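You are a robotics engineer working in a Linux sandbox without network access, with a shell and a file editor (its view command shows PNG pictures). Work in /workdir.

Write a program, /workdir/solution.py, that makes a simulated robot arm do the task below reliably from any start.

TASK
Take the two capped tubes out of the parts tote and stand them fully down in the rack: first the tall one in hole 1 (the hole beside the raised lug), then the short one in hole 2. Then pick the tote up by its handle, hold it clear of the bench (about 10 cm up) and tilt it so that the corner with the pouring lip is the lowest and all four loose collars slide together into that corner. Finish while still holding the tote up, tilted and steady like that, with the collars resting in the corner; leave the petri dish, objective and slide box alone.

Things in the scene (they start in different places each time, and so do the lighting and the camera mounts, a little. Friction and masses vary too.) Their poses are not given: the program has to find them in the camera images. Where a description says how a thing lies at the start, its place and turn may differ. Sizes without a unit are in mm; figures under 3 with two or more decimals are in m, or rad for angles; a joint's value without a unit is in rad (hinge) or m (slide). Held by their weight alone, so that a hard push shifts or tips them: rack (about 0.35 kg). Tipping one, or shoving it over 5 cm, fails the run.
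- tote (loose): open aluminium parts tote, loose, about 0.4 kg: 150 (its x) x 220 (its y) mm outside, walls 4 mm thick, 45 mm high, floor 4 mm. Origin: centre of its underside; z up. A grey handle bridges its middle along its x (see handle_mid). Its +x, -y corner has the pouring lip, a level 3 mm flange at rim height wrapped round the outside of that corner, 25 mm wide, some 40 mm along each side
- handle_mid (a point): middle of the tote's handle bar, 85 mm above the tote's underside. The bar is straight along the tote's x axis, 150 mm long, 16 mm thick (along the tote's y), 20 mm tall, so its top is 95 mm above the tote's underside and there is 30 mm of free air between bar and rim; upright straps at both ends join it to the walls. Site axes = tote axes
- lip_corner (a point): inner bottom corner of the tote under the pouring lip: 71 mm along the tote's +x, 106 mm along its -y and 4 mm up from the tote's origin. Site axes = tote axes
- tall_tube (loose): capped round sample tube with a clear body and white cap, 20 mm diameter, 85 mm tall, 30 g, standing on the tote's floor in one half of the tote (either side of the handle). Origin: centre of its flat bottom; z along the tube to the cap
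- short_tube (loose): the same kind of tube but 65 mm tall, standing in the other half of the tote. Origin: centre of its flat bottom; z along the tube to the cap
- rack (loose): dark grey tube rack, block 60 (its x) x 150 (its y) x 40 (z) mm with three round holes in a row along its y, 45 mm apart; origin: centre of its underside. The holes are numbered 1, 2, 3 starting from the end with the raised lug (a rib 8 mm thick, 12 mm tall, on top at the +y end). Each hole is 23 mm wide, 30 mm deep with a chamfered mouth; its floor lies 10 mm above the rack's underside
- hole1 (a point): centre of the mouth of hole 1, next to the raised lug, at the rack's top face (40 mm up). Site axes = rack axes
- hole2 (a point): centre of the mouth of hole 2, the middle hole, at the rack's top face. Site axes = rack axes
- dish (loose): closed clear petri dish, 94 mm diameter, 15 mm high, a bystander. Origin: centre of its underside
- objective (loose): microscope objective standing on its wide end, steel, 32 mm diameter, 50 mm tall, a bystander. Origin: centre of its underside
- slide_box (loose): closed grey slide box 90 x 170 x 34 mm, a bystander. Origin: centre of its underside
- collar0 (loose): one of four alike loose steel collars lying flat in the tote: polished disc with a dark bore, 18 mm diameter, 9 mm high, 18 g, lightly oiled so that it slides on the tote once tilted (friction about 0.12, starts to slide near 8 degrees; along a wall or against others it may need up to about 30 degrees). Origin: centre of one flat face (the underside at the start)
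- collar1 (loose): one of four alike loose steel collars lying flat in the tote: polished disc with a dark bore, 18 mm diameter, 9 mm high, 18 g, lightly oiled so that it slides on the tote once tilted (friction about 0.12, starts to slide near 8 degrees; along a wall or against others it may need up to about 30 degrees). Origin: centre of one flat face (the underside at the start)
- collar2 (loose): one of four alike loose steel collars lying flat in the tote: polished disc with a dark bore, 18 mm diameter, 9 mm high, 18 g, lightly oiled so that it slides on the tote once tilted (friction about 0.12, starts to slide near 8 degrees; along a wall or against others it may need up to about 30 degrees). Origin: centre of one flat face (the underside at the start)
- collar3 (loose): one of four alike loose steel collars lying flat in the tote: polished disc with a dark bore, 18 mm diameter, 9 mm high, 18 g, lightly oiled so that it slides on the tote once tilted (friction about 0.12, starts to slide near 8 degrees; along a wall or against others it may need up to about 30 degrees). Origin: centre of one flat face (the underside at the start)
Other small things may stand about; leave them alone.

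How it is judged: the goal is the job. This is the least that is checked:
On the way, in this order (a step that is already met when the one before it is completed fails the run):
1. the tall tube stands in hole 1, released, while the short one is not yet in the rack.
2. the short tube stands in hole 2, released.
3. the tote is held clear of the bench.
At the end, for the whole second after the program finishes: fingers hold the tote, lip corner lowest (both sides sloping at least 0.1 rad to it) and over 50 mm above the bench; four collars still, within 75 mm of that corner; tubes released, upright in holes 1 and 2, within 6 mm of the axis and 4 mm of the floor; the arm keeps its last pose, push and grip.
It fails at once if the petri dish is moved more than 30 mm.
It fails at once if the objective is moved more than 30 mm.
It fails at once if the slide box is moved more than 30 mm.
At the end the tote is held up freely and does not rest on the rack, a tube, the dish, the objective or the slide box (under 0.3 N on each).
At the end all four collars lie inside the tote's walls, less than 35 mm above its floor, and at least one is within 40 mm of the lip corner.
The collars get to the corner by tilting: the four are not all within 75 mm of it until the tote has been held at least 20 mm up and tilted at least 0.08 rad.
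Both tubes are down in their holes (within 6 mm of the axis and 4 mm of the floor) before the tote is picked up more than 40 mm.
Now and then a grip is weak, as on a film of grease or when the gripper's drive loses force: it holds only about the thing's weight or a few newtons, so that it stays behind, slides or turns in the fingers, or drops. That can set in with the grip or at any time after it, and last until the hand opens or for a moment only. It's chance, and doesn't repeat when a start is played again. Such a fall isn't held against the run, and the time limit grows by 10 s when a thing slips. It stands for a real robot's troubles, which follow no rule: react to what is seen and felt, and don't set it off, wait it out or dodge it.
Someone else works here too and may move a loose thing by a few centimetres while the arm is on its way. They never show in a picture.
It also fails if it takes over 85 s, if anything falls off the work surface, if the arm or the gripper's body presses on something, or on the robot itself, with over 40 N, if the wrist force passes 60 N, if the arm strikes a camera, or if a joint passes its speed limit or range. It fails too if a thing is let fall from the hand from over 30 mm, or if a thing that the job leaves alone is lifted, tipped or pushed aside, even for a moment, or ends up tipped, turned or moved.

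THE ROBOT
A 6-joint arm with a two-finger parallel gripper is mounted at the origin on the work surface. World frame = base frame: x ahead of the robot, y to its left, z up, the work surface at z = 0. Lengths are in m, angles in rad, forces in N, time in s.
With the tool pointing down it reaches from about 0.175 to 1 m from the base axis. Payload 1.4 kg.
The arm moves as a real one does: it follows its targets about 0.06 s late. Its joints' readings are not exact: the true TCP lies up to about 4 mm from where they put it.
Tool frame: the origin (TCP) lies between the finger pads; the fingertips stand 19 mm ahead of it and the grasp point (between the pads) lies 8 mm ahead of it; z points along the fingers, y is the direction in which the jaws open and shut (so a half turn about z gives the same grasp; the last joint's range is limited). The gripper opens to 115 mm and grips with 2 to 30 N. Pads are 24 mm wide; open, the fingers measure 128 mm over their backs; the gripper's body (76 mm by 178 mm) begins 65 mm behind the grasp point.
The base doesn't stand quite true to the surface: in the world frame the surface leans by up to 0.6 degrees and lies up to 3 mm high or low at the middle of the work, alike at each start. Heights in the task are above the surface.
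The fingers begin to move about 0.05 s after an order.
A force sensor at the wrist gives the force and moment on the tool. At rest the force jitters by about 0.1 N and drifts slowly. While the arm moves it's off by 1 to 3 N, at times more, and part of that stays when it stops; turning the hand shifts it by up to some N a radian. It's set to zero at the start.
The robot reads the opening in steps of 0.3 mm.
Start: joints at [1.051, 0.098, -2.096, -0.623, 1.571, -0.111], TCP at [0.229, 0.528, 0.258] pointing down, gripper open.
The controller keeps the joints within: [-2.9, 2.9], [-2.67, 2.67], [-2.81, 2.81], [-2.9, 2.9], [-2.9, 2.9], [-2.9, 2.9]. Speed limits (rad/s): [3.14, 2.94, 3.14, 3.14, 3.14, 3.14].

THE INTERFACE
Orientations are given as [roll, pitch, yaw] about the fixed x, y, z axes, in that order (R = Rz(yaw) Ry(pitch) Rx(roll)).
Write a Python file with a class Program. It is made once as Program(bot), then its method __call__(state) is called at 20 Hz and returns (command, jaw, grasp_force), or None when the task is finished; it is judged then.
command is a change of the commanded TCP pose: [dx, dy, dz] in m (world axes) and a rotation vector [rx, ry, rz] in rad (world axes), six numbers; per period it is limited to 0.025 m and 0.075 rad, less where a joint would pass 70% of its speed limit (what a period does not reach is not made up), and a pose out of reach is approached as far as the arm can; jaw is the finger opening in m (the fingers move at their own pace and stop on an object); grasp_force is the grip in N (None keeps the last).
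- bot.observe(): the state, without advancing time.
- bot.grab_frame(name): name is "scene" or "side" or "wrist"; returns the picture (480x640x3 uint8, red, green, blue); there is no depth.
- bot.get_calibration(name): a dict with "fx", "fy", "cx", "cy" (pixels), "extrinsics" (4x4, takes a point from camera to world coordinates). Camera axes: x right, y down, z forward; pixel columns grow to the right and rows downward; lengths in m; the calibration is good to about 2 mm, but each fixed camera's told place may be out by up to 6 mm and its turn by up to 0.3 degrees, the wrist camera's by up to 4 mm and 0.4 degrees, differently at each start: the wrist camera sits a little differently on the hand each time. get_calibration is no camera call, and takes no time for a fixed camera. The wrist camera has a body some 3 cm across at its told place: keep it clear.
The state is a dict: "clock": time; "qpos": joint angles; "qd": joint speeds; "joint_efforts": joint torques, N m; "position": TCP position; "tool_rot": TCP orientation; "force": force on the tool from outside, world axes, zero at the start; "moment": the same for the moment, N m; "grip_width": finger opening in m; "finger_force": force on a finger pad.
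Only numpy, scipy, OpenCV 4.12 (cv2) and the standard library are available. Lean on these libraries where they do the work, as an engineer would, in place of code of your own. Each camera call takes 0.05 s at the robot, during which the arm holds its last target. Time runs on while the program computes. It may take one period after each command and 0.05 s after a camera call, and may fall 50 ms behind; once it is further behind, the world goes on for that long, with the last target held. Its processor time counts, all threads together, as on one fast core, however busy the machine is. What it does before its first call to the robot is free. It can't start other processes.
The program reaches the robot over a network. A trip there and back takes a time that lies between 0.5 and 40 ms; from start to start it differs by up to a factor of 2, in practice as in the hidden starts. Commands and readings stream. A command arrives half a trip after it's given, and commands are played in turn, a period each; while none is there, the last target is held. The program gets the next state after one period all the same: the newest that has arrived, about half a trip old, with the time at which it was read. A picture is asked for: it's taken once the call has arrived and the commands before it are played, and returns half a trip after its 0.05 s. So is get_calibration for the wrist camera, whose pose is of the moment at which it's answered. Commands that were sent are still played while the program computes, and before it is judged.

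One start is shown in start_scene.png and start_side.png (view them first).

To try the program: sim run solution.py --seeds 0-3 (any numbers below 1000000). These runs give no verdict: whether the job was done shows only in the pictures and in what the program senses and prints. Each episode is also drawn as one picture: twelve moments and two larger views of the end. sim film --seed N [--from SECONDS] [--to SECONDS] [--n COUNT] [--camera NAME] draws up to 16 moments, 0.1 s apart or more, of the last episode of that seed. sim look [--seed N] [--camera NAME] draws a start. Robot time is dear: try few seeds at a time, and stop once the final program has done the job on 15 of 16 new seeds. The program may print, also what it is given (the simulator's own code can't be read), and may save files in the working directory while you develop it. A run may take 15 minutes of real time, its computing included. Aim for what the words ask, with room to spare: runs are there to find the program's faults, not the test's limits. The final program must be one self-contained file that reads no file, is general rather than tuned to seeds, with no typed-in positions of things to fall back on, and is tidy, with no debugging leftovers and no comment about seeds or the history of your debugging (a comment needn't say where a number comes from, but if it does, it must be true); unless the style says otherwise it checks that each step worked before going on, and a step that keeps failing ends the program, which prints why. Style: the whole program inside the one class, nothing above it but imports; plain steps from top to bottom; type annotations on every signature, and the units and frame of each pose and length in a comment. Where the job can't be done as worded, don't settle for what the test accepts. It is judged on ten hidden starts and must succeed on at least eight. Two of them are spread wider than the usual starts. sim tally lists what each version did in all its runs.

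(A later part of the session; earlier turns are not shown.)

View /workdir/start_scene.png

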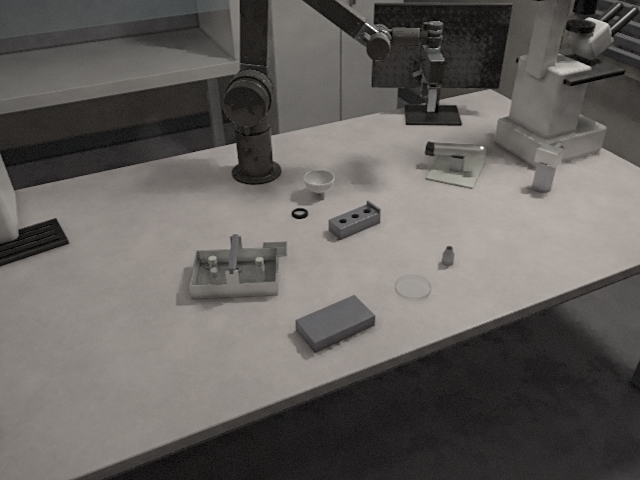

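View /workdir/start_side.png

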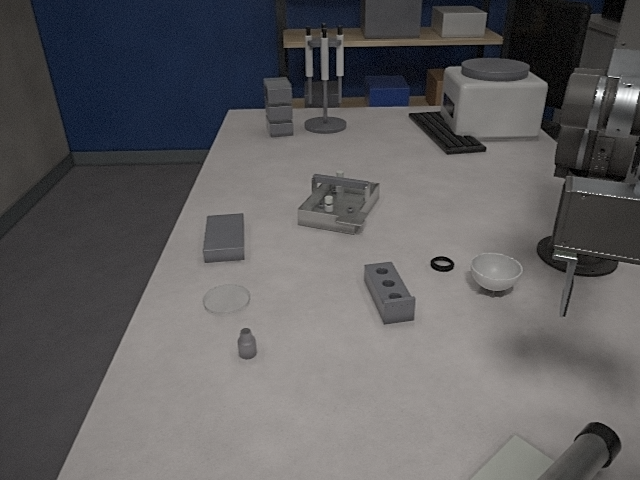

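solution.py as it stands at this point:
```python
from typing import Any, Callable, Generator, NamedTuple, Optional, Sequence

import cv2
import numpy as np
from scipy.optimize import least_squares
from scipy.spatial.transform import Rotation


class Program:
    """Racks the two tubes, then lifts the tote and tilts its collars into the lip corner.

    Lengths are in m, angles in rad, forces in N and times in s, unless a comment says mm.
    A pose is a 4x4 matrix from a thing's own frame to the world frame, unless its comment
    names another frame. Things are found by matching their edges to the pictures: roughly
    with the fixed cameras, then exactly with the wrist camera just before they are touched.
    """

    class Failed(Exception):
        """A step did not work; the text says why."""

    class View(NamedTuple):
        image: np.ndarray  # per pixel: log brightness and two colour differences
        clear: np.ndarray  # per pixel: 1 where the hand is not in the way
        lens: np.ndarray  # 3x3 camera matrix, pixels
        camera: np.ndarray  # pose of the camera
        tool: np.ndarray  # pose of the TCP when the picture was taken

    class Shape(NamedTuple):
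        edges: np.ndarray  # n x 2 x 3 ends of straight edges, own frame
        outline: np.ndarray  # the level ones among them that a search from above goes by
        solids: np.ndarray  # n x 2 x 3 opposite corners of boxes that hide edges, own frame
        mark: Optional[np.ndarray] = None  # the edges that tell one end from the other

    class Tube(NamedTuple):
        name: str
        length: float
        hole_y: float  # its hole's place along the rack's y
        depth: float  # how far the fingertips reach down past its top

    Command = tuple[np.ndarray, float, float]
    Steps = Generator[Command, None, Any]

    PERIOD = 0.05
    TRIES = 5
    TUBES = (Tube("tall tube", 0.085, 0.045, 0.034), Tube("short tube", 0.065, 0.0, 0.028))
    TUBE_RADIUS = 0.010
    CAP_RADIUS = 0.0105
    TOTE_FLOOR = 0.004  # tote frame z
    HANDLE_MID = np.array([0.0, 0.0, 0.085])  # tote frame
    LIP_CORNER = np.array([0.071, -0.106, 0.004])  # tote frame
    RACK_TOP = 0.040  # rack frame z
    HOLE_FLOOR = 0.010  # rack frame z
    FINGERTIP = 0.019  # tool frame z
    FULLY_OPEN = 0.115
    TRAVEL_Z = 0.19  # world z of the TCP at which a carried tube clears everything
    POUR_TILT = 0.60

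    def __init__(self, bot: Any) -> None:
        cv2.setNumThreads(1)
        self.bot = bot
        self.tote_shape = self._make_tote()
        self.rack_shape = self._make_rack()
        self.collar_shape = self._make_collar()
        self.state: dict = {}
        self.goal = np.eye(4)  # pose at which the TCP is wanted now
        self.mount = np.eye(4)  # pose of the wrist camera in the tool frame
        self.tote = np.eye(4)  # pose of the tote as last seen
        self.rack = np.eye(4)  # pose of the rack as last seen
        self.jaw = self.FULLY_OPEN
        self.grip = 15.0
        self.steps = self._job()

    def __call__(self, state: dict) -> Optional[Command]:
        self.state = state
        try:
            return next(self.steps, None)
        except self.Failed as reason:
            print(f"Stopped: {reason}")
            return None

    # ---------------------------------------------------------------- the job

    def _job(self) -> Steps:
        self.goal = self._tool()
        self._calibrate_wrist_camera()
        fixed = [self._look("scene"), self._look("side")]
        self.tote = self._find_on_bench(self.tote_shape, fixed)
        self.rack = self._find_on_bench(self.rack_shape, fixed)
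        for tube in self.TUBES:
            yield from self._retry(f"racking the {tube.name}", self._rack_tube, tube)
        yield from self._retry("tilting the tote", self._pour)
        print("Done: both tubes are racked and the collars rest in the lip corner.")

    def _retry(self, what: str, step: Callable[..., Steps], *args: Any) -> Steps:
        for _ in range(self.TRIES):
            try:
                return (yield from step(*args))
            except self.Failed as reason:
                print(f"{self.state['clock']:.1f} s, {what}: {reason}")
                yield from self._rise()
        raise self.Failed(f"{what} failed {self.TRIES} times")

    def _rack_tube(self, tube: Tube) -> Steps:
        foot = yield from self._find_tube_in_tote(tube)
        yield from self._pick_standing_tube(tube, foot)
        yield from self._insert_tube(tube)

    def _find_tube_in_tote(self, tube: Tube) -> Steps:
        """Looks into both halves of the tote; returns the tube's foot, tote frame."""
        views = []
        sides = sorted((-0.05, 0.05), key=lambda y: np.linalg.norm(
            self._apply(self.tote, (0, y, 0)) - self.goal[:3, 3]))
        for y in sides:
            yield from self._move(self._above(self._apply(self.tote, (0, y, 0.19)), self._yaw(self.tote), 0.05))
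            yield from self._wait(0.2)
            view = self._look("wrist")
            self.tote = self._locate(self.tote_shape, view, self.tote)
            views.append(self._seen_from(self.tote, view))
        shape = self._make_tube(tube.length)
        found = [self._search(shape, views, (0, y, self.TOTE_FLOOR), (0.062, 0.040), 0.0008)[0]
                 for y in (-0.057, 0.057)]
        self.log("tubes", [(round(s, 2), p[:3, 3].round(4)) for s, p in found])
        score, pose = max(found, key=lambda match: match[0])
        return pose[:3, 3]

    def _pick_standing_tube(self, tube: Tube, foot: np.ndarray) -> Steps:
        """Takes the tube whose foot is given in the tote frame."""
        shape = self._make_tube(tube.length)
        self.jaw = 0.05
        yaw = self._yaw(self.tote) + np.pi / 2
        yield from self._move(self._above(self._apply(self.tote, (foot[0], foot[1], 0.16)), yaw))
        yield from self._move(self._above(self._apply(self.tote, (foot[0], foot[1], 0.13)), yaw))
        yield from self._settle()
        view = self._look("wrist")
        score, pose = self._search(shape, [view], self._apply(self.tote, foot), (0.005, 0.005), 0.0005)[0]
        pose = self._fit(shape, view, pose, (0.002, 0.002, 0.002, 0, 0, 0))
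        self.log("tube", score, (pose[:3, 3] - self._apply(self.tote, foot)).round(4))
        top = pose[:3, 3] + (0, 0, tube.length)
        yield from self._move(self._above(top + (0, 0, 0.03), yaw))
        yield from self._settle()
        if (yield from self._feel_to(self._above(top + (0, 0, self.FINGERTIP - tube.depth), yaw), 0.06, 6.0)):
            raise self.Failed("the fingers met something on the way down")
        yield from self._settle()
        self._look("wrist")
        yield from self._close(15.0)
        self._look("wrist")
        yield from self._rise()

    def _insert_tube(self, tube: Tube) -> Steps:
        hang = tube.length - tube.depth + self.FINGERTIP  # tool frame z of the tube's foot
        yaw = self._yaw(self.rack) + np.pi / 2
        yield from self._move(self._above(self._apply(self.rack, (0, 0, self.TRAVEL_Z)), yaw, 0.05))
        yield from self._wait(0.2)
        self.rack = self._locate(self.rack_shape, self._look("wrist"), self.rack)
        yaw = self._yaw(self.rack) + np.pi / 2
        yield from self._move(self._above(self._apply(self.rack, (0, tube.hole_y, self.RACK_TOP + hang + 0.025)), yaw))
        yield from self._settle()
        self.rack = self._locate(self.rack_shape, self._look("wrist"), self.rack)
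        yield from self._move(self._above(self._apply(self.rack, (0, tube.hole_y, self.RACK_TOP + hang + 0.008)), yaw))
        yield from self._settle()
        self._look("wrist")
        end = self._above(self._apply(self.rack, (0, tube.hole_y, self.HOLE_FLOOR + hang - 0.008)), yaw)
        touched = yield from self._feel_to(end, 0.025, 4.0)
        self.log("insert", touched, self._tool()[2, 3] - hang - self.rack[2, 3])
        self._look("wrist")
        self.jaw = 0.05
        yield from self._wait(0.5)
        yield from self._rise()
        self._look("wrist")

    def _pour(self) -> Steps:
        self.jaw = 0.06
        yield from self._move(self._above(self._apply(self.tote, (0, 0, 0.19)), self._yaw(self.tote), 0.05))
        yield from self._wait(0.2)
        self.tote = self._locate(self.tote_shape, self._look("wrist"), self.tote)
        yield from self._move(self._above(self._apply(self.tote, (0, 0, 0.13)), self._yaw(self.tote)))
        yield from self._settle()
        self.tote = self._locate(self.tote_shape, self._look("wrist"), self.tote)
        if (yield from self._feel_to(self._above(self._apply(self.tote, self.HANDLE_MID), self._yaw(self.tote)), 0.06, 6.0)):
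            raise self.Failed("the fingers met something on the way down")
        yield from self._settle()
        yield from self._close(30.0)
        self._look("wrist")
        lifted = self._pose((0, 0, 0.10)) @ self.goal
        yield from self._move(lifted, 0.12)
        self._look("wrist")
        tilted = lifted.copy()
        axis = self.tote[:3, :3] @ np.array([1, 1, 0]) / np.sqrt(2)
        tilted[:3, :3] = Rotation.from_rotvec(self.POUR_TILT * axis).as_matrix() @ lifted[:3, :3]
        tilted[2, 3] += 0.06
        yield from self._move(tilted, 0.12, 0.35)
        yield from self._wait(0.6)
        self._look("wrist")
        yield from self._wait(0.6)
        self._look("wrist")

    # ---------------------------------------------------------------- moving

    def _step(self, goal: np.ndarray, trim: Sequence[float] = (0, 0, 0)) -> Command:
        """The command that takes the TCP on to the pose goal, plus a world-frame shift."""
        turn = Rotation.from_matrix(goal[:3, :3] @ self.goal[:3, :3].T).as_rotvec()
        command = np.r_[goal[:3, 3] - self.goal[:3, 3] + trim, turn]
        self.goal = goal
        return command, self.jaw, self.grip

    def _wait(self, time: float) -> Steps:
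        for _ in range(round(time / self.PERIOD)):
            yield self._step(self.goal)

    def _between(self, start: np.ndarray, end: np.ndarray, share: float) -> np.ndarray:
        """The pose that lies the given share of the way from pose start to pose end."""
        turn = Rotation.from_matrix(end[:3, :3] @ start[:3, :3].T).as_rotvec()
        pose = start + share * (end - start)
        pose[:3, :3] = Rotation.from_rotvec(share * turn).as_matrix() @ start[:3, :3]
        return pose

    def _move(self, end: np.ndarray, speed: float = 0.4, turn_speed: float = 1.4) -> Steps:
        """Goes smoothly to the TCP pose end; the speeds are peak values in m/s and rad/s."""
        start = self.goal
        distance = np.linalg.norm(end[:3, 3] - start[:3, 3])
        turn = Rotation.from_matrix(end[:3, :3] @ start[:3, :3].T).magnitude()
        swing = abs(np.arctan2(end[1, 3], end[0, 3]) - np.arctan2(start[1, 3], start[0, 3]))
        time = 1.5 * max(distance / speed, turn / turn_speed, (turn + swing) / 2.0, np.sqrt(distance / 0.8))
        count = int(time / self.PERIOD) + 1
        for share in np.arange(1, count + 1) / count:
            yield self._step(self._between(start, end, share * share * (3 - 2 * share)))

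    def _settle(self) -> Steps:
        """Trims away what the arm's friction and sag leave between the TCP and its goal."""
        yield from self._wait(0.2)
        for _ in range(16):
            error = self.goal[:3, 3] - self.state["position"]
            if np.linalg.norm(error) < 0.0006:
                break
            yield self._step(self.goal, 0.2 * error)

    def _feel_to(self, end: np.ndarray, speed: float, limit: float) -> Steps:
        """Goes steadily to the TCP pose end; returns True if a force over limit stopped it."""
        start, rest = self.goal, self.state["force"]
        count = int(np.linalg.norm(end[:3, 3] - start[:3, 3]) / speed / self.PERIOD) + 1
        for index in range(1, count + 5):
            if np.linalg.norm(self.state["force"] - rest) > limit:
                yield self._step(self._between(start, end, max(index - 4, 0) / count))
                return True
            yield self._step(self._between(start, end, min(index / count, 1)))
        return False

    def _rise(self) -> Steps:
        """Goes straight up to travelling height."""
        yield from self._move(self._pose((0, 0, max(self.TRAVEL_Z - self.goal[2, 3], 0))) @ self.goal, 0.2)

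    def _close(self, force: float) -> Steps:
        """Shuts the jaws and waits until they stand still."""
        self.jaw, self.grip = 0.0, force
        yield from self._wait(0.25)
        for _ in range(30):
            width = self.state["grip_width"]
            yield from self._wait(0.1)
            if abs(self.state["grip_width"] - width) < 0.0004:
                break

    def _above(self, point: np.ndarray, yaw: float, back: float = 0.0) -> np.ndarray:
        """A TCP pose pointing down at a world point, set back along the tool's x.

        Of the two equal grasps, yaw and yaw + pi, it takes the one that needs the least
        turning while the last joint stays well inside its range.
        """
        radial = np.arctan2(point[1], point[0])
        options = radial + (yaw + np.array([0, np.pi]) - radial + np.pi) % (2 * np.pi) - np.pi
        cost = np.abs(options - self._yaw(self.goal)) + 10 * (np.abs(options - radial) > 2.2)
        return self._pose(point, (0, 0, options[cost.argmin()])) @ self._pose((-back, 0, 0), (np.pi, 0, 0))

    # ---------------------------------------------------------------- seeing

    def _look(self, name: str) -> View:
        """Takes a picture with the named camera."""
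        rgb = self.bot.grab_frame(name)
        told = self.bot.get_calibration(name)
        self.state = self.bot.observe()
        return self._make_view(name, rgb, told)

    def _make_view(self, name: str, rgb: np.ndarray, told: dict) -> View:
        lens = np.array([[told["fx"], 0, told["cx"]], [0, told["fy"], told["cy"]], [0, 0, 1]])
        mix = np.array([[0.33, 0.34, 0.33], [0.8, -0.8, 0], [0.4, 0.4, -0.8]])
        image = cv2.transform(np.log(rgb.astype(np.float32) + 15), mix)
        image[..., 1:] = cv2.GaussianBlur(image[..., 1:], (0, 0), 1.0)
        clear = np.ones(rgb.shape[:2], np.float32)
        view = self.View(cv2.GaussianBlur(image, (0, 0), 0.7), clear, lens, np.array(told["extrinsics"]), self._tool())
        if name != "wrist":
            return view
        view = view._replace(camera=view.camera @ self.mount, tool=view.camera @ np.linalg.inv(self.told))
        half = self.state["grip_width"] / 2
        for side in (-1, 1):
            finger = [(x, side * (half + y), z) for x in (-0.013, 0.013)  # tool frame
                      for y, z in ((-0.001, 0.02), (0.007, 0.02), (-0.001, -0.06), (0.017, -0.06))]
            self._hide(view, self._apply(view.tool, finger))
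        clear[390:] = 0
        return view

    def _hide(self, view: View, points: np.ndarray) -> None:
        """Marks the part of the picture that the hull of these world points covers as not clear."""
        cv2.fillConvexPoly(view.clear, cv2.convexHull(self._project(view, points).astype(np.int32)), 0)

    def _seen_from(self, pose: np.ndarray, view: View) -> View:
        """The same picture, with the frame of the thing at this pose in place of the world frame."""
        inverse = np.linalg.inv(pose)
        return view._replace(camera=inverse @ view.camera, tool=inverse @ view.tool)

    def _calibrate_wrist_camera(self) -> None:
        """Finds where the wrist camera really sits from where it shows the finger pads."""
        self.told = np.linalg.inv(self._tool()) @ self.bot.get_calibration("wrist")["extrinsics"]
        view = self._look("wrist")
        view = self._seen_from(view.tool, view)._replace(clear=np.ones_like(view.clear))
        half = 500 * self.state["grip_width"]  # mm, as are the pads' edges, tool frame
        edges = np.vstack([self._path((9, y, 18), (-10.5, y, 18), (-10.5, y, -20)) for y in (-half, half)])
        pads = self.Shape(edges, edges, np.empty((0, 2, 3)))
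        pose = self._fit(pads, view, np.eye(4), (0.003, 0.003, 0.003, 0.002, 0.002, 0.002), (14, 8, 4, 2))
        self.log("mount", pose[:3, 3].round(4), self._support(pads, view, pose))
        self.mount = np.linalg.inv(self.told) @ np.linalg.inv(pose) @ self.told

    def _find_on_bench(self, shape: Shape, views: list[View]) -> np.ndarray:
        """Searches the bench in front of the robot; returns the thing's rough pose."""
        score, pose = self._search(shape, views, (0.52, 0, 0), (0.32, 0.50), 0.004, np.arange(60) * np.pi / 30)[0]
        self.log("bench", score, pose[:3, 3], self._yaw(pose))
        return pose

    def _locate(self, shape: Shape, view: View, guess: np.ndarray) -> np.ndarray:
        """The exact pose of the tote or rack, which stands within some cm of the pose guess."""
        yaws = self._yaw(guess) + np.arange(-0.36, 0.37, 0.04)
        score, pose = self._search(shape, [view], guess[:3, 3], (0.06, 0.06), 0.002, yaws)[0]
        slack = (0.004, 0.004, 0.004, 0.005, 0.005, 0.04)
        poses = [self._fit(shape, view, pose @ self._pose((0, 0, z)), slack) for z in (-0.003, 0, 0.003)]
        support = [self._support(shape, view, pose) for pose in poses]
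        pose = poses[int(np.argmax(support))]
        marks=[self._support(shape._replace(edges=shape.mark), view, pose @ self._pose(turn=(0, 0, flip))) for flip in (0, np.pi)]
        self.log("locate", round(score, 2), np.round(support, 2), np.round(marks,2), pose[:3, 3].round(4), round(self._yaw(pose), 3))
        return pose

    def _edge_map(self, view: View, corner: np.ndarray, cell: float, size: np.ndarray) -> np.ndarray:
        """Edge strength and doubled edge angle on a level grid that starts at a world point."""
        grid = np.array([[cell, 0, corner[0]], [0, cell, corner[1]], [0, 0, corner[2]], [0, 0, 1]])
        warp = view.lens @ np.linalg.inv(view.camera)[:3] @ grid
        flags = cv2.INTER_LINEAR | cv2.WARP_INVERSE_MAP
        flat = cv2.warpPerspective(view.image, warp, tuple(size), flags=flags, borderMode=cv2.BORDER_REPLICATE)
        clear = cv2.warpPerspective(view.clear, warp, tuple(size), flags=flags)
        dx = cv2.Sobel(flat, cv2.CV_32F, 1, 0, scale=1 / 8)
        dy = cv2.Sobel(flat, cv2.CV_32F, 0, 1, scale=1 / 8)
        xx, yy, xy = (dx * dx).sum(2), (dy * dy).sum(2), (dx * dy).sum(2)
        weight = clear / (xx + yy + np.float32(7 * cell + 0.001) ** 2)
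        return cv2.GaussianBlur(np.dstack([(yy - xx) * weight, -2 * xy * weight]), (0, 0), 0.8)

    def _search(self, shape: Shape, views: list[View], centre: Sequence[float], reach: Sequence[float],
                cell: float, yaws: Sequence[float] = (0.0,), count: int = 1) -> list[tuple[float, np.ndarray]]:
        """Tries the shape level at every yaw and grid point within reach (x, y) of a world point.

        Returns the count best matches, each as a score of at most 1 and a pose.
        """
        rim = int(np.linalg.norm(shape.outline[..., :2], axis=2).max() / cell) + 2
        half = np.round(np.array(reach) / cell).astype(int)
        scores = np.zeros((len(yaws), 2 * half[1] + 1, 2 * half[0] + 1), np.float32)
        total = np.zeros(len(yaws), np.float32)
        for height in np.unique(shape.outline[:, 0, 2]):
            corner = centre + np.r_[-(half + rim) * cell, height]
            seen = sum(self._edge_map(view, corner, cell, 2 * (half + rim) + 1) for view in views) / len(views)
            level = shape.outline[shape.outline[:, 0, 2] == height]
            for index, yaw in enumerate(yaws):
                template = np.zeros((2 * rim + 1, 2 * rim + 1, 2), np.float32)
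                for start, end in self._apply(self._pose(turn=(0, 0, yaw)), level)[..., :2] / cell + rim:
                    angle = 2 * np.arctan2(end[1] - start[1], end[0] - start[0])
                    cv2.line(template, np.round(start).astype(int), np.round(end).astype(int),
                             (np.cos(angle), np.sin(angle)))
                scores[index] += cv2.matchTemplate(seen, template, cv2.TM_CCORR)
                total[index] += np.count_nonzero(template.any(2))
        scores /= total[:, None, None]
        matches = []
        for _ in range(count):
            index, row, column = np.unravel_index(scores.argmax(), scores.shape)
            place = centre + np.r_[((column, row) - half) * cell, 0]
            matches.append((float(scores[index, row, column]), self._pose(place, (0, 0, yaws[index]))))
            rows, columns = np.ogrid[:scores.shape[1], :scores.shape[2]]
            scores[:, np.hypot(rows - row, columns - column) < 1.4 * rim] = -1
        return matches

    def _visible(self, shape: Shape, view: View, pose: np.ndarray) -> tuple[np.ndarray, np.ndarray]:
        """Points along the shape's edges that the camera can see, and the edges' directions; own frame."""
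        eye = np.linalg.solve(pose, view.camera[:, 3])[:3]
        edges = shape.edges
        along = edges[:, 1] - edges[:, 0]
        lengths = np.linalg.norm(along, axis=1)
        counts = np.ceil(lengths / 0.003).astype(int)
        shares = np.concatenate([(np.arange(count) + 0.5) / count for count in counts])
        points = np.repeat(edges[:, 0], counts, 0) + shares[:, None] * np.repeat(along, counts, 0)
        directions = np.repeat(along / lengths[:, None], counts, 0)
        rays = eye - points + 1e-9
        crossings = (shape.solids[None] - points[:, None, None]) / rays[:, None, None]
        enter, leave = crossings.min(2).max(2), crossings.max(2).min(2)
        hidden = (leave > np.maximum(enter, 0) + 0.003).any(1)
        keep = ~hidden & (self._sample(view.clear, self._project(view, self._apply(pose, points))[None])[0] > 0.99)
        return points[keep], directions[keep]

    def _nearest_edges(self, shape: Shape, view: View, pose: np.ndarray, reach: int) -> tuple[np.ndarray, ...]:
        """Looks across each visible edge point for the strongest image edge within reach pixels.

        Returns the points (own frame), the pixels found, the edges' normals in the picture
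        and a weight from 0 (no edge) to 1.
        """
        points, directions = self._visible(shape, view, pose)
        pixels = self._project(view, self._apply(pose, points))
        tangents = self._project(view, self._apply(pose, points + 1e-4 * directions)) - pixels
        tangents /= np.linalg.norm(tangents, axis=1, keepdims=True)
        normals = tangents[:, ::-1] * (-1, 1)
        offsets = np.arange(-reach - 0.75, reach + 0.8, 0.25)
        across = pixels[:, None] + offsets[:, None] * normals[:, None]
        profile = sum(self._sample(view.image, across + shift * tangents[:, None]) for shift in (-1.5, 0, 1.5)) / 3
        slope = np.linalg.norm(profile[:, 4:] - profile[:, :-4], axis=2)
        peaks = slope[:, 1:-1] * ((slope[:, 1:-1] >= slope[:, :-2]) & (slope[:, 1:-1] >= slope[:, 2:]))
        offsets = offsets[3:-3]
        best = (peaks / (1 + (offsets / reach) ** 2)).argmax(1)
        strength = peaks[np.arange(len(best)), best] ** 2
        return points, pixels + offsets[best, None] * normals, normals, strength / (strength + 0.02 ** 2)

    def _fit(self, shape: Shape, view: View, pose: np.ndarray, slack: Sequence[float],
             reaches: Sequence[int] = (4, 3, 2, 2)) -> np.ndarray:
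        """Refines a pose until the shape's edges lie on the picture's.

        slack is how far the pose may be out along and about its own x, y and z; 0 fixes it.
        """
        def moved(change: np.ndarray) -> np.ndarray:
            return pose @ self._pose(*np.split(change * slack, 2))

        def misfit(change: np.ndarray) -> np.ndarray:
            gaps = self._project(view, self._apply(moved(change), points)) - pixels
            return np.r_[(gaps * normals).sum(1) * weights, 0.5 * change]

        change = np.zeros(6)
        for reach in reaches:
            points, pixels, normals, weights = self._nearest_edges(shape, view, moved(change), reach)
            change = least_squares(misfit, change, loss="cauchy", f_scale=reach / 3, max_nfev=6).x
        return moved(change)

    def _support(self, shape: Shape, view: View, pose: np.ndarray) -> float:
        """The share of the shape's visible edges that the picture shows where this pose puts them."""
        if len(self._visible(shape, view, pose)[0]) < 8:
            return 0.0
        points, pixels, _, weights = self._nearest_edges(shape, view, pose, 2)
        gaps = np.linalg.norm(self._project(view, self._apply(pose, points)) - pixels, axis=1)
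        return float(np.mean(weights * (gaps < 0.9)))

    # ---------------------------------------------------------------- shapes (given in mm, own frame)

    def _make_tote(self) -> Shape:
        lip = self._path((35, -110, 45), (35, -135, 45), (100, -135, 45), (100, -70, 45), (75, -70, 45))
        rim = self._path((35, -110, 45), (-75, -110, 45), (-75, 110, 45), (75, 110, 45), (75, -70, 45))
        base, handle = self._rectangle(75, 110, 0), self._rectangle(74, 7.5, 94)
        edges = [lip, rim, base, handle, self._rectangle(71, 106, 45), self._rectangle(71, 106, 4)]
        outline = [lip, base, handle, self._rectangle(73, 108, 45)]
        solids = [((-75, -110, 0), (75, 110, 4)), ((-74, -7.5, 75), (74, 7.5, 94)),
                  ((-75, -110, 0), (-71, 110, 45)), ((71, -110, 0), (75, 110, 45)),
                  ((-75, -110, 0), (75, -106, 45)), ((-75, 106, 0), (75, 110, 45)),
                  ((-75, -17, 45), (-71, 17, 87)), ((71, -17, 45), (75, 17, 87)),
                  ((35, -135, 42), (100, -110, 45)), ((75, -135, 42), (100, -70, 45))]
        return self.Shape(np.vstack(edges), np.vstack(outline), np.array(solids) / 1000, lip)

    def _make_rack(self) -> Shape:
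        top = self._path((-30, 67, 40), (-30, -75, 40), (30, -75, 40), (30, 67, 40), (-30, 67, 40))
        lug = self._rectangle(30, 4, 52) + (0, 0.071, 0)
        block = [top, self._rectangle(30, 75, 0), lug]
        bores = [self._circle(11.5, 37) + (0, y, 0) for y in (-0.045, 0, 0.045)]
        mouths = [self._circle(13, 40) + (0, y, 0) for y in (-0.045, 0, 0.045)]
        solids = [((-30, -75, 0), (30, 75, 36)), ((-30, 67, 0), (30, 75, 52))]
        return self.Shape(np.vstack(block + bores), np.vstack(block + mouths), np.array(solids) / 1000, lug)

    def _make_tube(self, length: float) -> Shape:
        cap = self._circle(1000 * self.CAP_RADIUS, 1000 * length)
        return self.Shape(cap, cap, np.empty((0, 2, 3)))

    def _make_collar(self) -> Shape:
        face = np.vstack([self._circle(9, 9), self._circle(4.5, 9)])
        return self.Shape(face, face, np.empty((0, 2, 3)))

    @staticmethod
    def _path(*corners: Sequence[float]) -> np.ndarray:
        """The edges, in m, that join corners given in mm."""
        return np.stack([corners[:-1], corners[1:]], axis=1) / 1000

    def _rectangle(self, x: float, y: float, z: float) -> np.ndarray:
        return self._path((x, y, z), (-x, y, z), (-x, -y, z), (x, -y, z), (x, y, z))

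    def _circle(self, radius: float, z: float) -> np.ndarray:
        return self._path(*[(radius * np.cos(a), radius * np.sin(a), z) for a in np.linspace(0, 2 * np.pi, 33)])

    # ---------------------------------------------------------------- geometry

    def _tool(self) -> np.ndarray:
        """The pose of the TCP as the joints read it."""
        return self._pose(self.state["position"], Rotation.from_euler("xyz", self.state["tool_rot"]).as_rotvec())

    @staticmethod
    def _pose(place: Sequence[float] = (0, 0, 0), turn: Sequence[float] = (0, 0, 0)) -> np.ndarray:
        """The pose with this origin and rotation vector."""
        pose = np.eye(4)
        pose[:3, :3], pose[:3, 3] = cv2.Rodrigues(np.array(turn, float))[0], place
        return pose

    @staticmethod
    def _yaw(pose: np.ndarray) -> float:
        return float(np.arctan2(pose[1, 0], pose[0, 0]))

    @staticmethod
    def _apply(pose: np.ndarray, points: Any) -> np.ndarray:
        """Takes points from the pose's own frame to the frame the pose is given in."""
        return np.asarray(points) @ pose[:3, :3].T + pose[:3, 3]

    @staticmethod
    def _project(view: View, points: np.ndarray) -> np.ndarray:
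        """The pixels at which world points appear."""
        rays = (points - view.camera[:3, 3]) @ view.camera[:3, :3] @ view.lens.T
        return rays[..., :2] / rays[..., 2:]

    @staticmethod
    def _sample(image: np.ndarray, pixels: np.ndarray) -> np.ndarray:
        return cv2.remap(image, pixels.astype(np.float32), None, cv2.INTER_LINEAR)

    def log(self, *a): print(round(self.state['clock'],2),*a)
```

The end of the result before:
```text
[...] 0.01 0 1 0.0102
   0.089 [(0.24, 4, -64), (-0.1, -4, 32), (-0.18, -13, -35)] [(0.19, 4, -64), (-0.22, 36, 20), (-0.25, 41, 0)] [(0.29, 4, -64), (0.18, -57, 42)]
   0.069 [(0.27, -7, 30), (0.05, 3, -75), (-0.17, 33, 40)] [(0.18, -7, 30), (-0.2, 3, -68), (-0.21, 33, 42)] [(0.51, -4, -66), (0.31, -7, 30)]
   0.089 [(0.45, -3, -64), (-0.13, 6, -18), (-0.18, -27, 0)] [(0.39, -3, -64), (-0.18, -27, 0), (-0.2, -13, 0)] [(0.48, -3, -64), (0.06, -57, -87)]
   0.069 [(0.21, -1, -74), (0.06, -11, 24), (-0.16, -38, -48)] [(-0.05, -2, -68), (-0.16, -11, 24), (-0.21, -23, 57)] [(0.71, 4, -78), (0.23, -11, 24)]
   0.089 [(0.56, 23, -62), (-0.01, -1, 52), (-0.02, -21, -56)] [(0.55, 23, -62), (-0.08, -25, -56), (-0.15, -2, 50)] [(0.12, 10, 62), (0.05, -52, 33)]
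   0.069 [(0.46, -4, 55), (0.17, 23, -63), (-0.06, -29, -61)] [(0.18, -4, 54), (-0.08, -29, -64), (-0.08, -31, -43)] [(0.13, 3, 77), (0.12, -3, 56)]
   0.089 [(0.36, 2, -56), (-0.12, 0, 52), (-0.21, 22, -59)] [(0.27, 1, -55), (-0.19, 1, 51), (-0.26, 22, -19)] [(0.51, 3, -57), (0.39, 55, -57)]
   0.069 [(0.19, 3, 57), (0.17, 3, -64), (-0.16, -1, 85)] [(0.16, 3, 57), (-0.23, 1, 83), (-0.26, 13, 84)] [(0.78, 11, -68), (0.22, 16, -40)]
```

```bash
cd /workdir; python3 - <<'E'
s=open('solution.py').read()
s=s.replace('''tell one end from the other
''','''tell one end from the other
        plain: float = 0.0  # radius within which its outline's inside shows no edges
''')
s=s.replace("return self.Shape(cap, cap, np.empty((0, 2, 3)))","return self.Shape(cap, cap, np.empty((0, 2, 3)), plain=0.0075)").replace("CAP_RADIUS = 0.0105","CAP_RADIUS = 0.0102")
s=s.replace("np.float32(7 * cell + 0.001)","np.float32(5 * cell + 0.006)").replace("np.dstack([(yy - xx) * weight, -2 * xy * weight])","np.dstack([yy - xx, -2 * xy, xx + yy]) * weight[..., None]")
s=s.replace("2 * rim + 1, 2), np.float32)","2 * rim + 1, 3), np.float32)")
s=s.replace('''                scores[index] += cv2.matchTemplate(seen, template, cv2.TM_CCORR)
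                total[index] += np.count_nonzero(template.any(2))
''','''                drawn = np.count_nonzero(template.any(2))
                if shape.plain:
                    inside = shape.plain / cell
                    cv2.circle(template, (rim, rim), round(inside), (0, 0, -drawn / (np.pi * inside ** 2)), -1)
                scores[index] += cv2.matchTemplate(seen, template, cv2.TM_CCORR)
                total[index] += drawn
''')
s=s.replace("for z in (-0.003, 0, 0.003)]","for z in (-0.004, 0, 0.003)]")
s=s.replace("sorted((-0.05, 0.05), key","sorted((-0.055, 0.055), key").replace("for y in sides:","for y in (sides[0], 0, sides[1]):")
s=s.replace("(0, y, self.TOTE_FLOOR), (0.062, 0.040)","(0, y, self.TOTE_FLOOR), (0.062, 0.040)")
open('solution.py','w').write(s)
E
cat > devtail.py <<'E'


import pickle as _pk, time as _t
_Base = Program
class Program(_Base):
    def __init__(s, bot):
        s._rec=[]; s._tr=[]; s._log=[]
        super().__init__(bot)
    def log(s,*a):
        print(round(s.state['clock'],2),*[np.round(x,4).tolist() if isinstance(x,(np.ndarray,float,np.floating)) else x for x in a])
    def _make_view(s,name,rgb,told):
        s._rec.append((name,rgb,told,s.state,s.tote.copy(),s.rack.copy())); return super()._make_view(name,rgb,told)
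    def __call__(s,st):
        try: c=super().__call__(st)
        except Exception:
            import traceback; print(traceback.format_exc()); c=None
        s._tr.append((st,s.goal.copy(),s.jaw))
        if c is None or (st['clock']>83 and len(s._tr)%20==0):
            s._fn=getattr(s,'_fn',f'/workdir/d/r{_t.time():.2f}.pkl'); print(s._fn); _pk.dump((s._rec,s._tr),open(s._fn,'wb'))
        return c
E
cat > go.sh <<'E'
cat solution.py devtail.py > dev.py; sim run dev.py --seeds $1
E
sh go.sh 10
```

```text
seed 10: ran (55.88 s, 7.22 s of it while the program computed)
  peaks (forces smoothed over 0.04 s; joint_speed as a share of its limit): {'wrist_N': 23.25, 'joint_speed': 0.49}
  printed:
    0.12 mount [-0.0014, -0.0021, 0.0022] 0.996
    0.28 bench 0.3818 [0.532, -0.188, 0.0] 0.1047
    0.28 bench 0.4825 [0.54, 0.264, 0.0] -0.2094
    6.06 locate 0.54 [0.34, 0.66, 0.65] [0.46, 0.03] [0.532, -0.1956, 0.0035] 0.124
    7.27 locate 0.59 [0.7, 0.71, 0.7] [0.82, 0.04] [0.5319, -0.1953, 0.0032] 0.124
    8.35 locate 0.62 [0.68, 0.67, 0.68] [0.63, 0.01] [0.5317, -0.1955, 0.0038] 0.125
    8.35 tubes [(0.25, array([ 0.004 , -0.0642,  0.004 ])), (-0.03, array([-0.004 ,  0.0298,  0.004 ]))]
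    11.53 tube 0.334 [-0.0019, 0.0048, -0.0123]
    18.92 locate 0.63 [0.6, 0.61, 0.6] [0.87, 0.14] [0.5368, 0.2592, -0.001] -0.176
    20.41 locate 0.22 [0.59, 0.55, 0.54] [0.75, 0.0] [0.536, 0.2591, -0.0068] -0.178
    22.27 insert True 0.0357
    25.75 locate 0.6 [0.72, 0.71, 0.73] [0.54, 0.05] [0.5321, -0.1953, 0.0034] 0.125
    26.89 locate 0.6 [0.73, 0.72, 0.73] [0.83, 0.04] [0.5318, -0.1954, 0.0039] 0.124
    28.02 locate 0.61 [0.7, 0.7, 0.7] [0.65, 0.03] [0.5317, -0.1954, 0.0037] 0.124
    28.02 tubes [(-0.24, array([ 0.    , -0.0378,  0.004 ])), (0.36, array([-0.0072,  0.0298,  0.004 ]))]
    31.27 tube 0.1758 [-0.0022, 0.0049, -0.0123]
    38.15 locate 0.51 [0.57, 0.57, 0.58] [0.23, 0.15] [0.537, 0.2587, -0.0039] -0.17
    39.54 locate 0.37 [0.59, 0.63, 0.62] [0.92, 0.22] [0.5372, 0.2601, -0.0006] -0.17
    41.33 insert True 0.0466
    44.8 locate 0.61 [0.71, 0.71, 0.71] [0.8, 0.05] [0.5321, -0.1957, 0.0034] 0.124
    46.81 locate 0.53 [0.76, 0.76, 0.74] [0.51, 0.01] [0.5318, -0.1957, 0.0038] 0.124
    Done: both tubes are racked and the collars rest in the lip corner.
    /workdir/d/r1799214682.73.pkl
seed 10 drawn, picture: /workdir/pics/film_22_10.png
1 run
```

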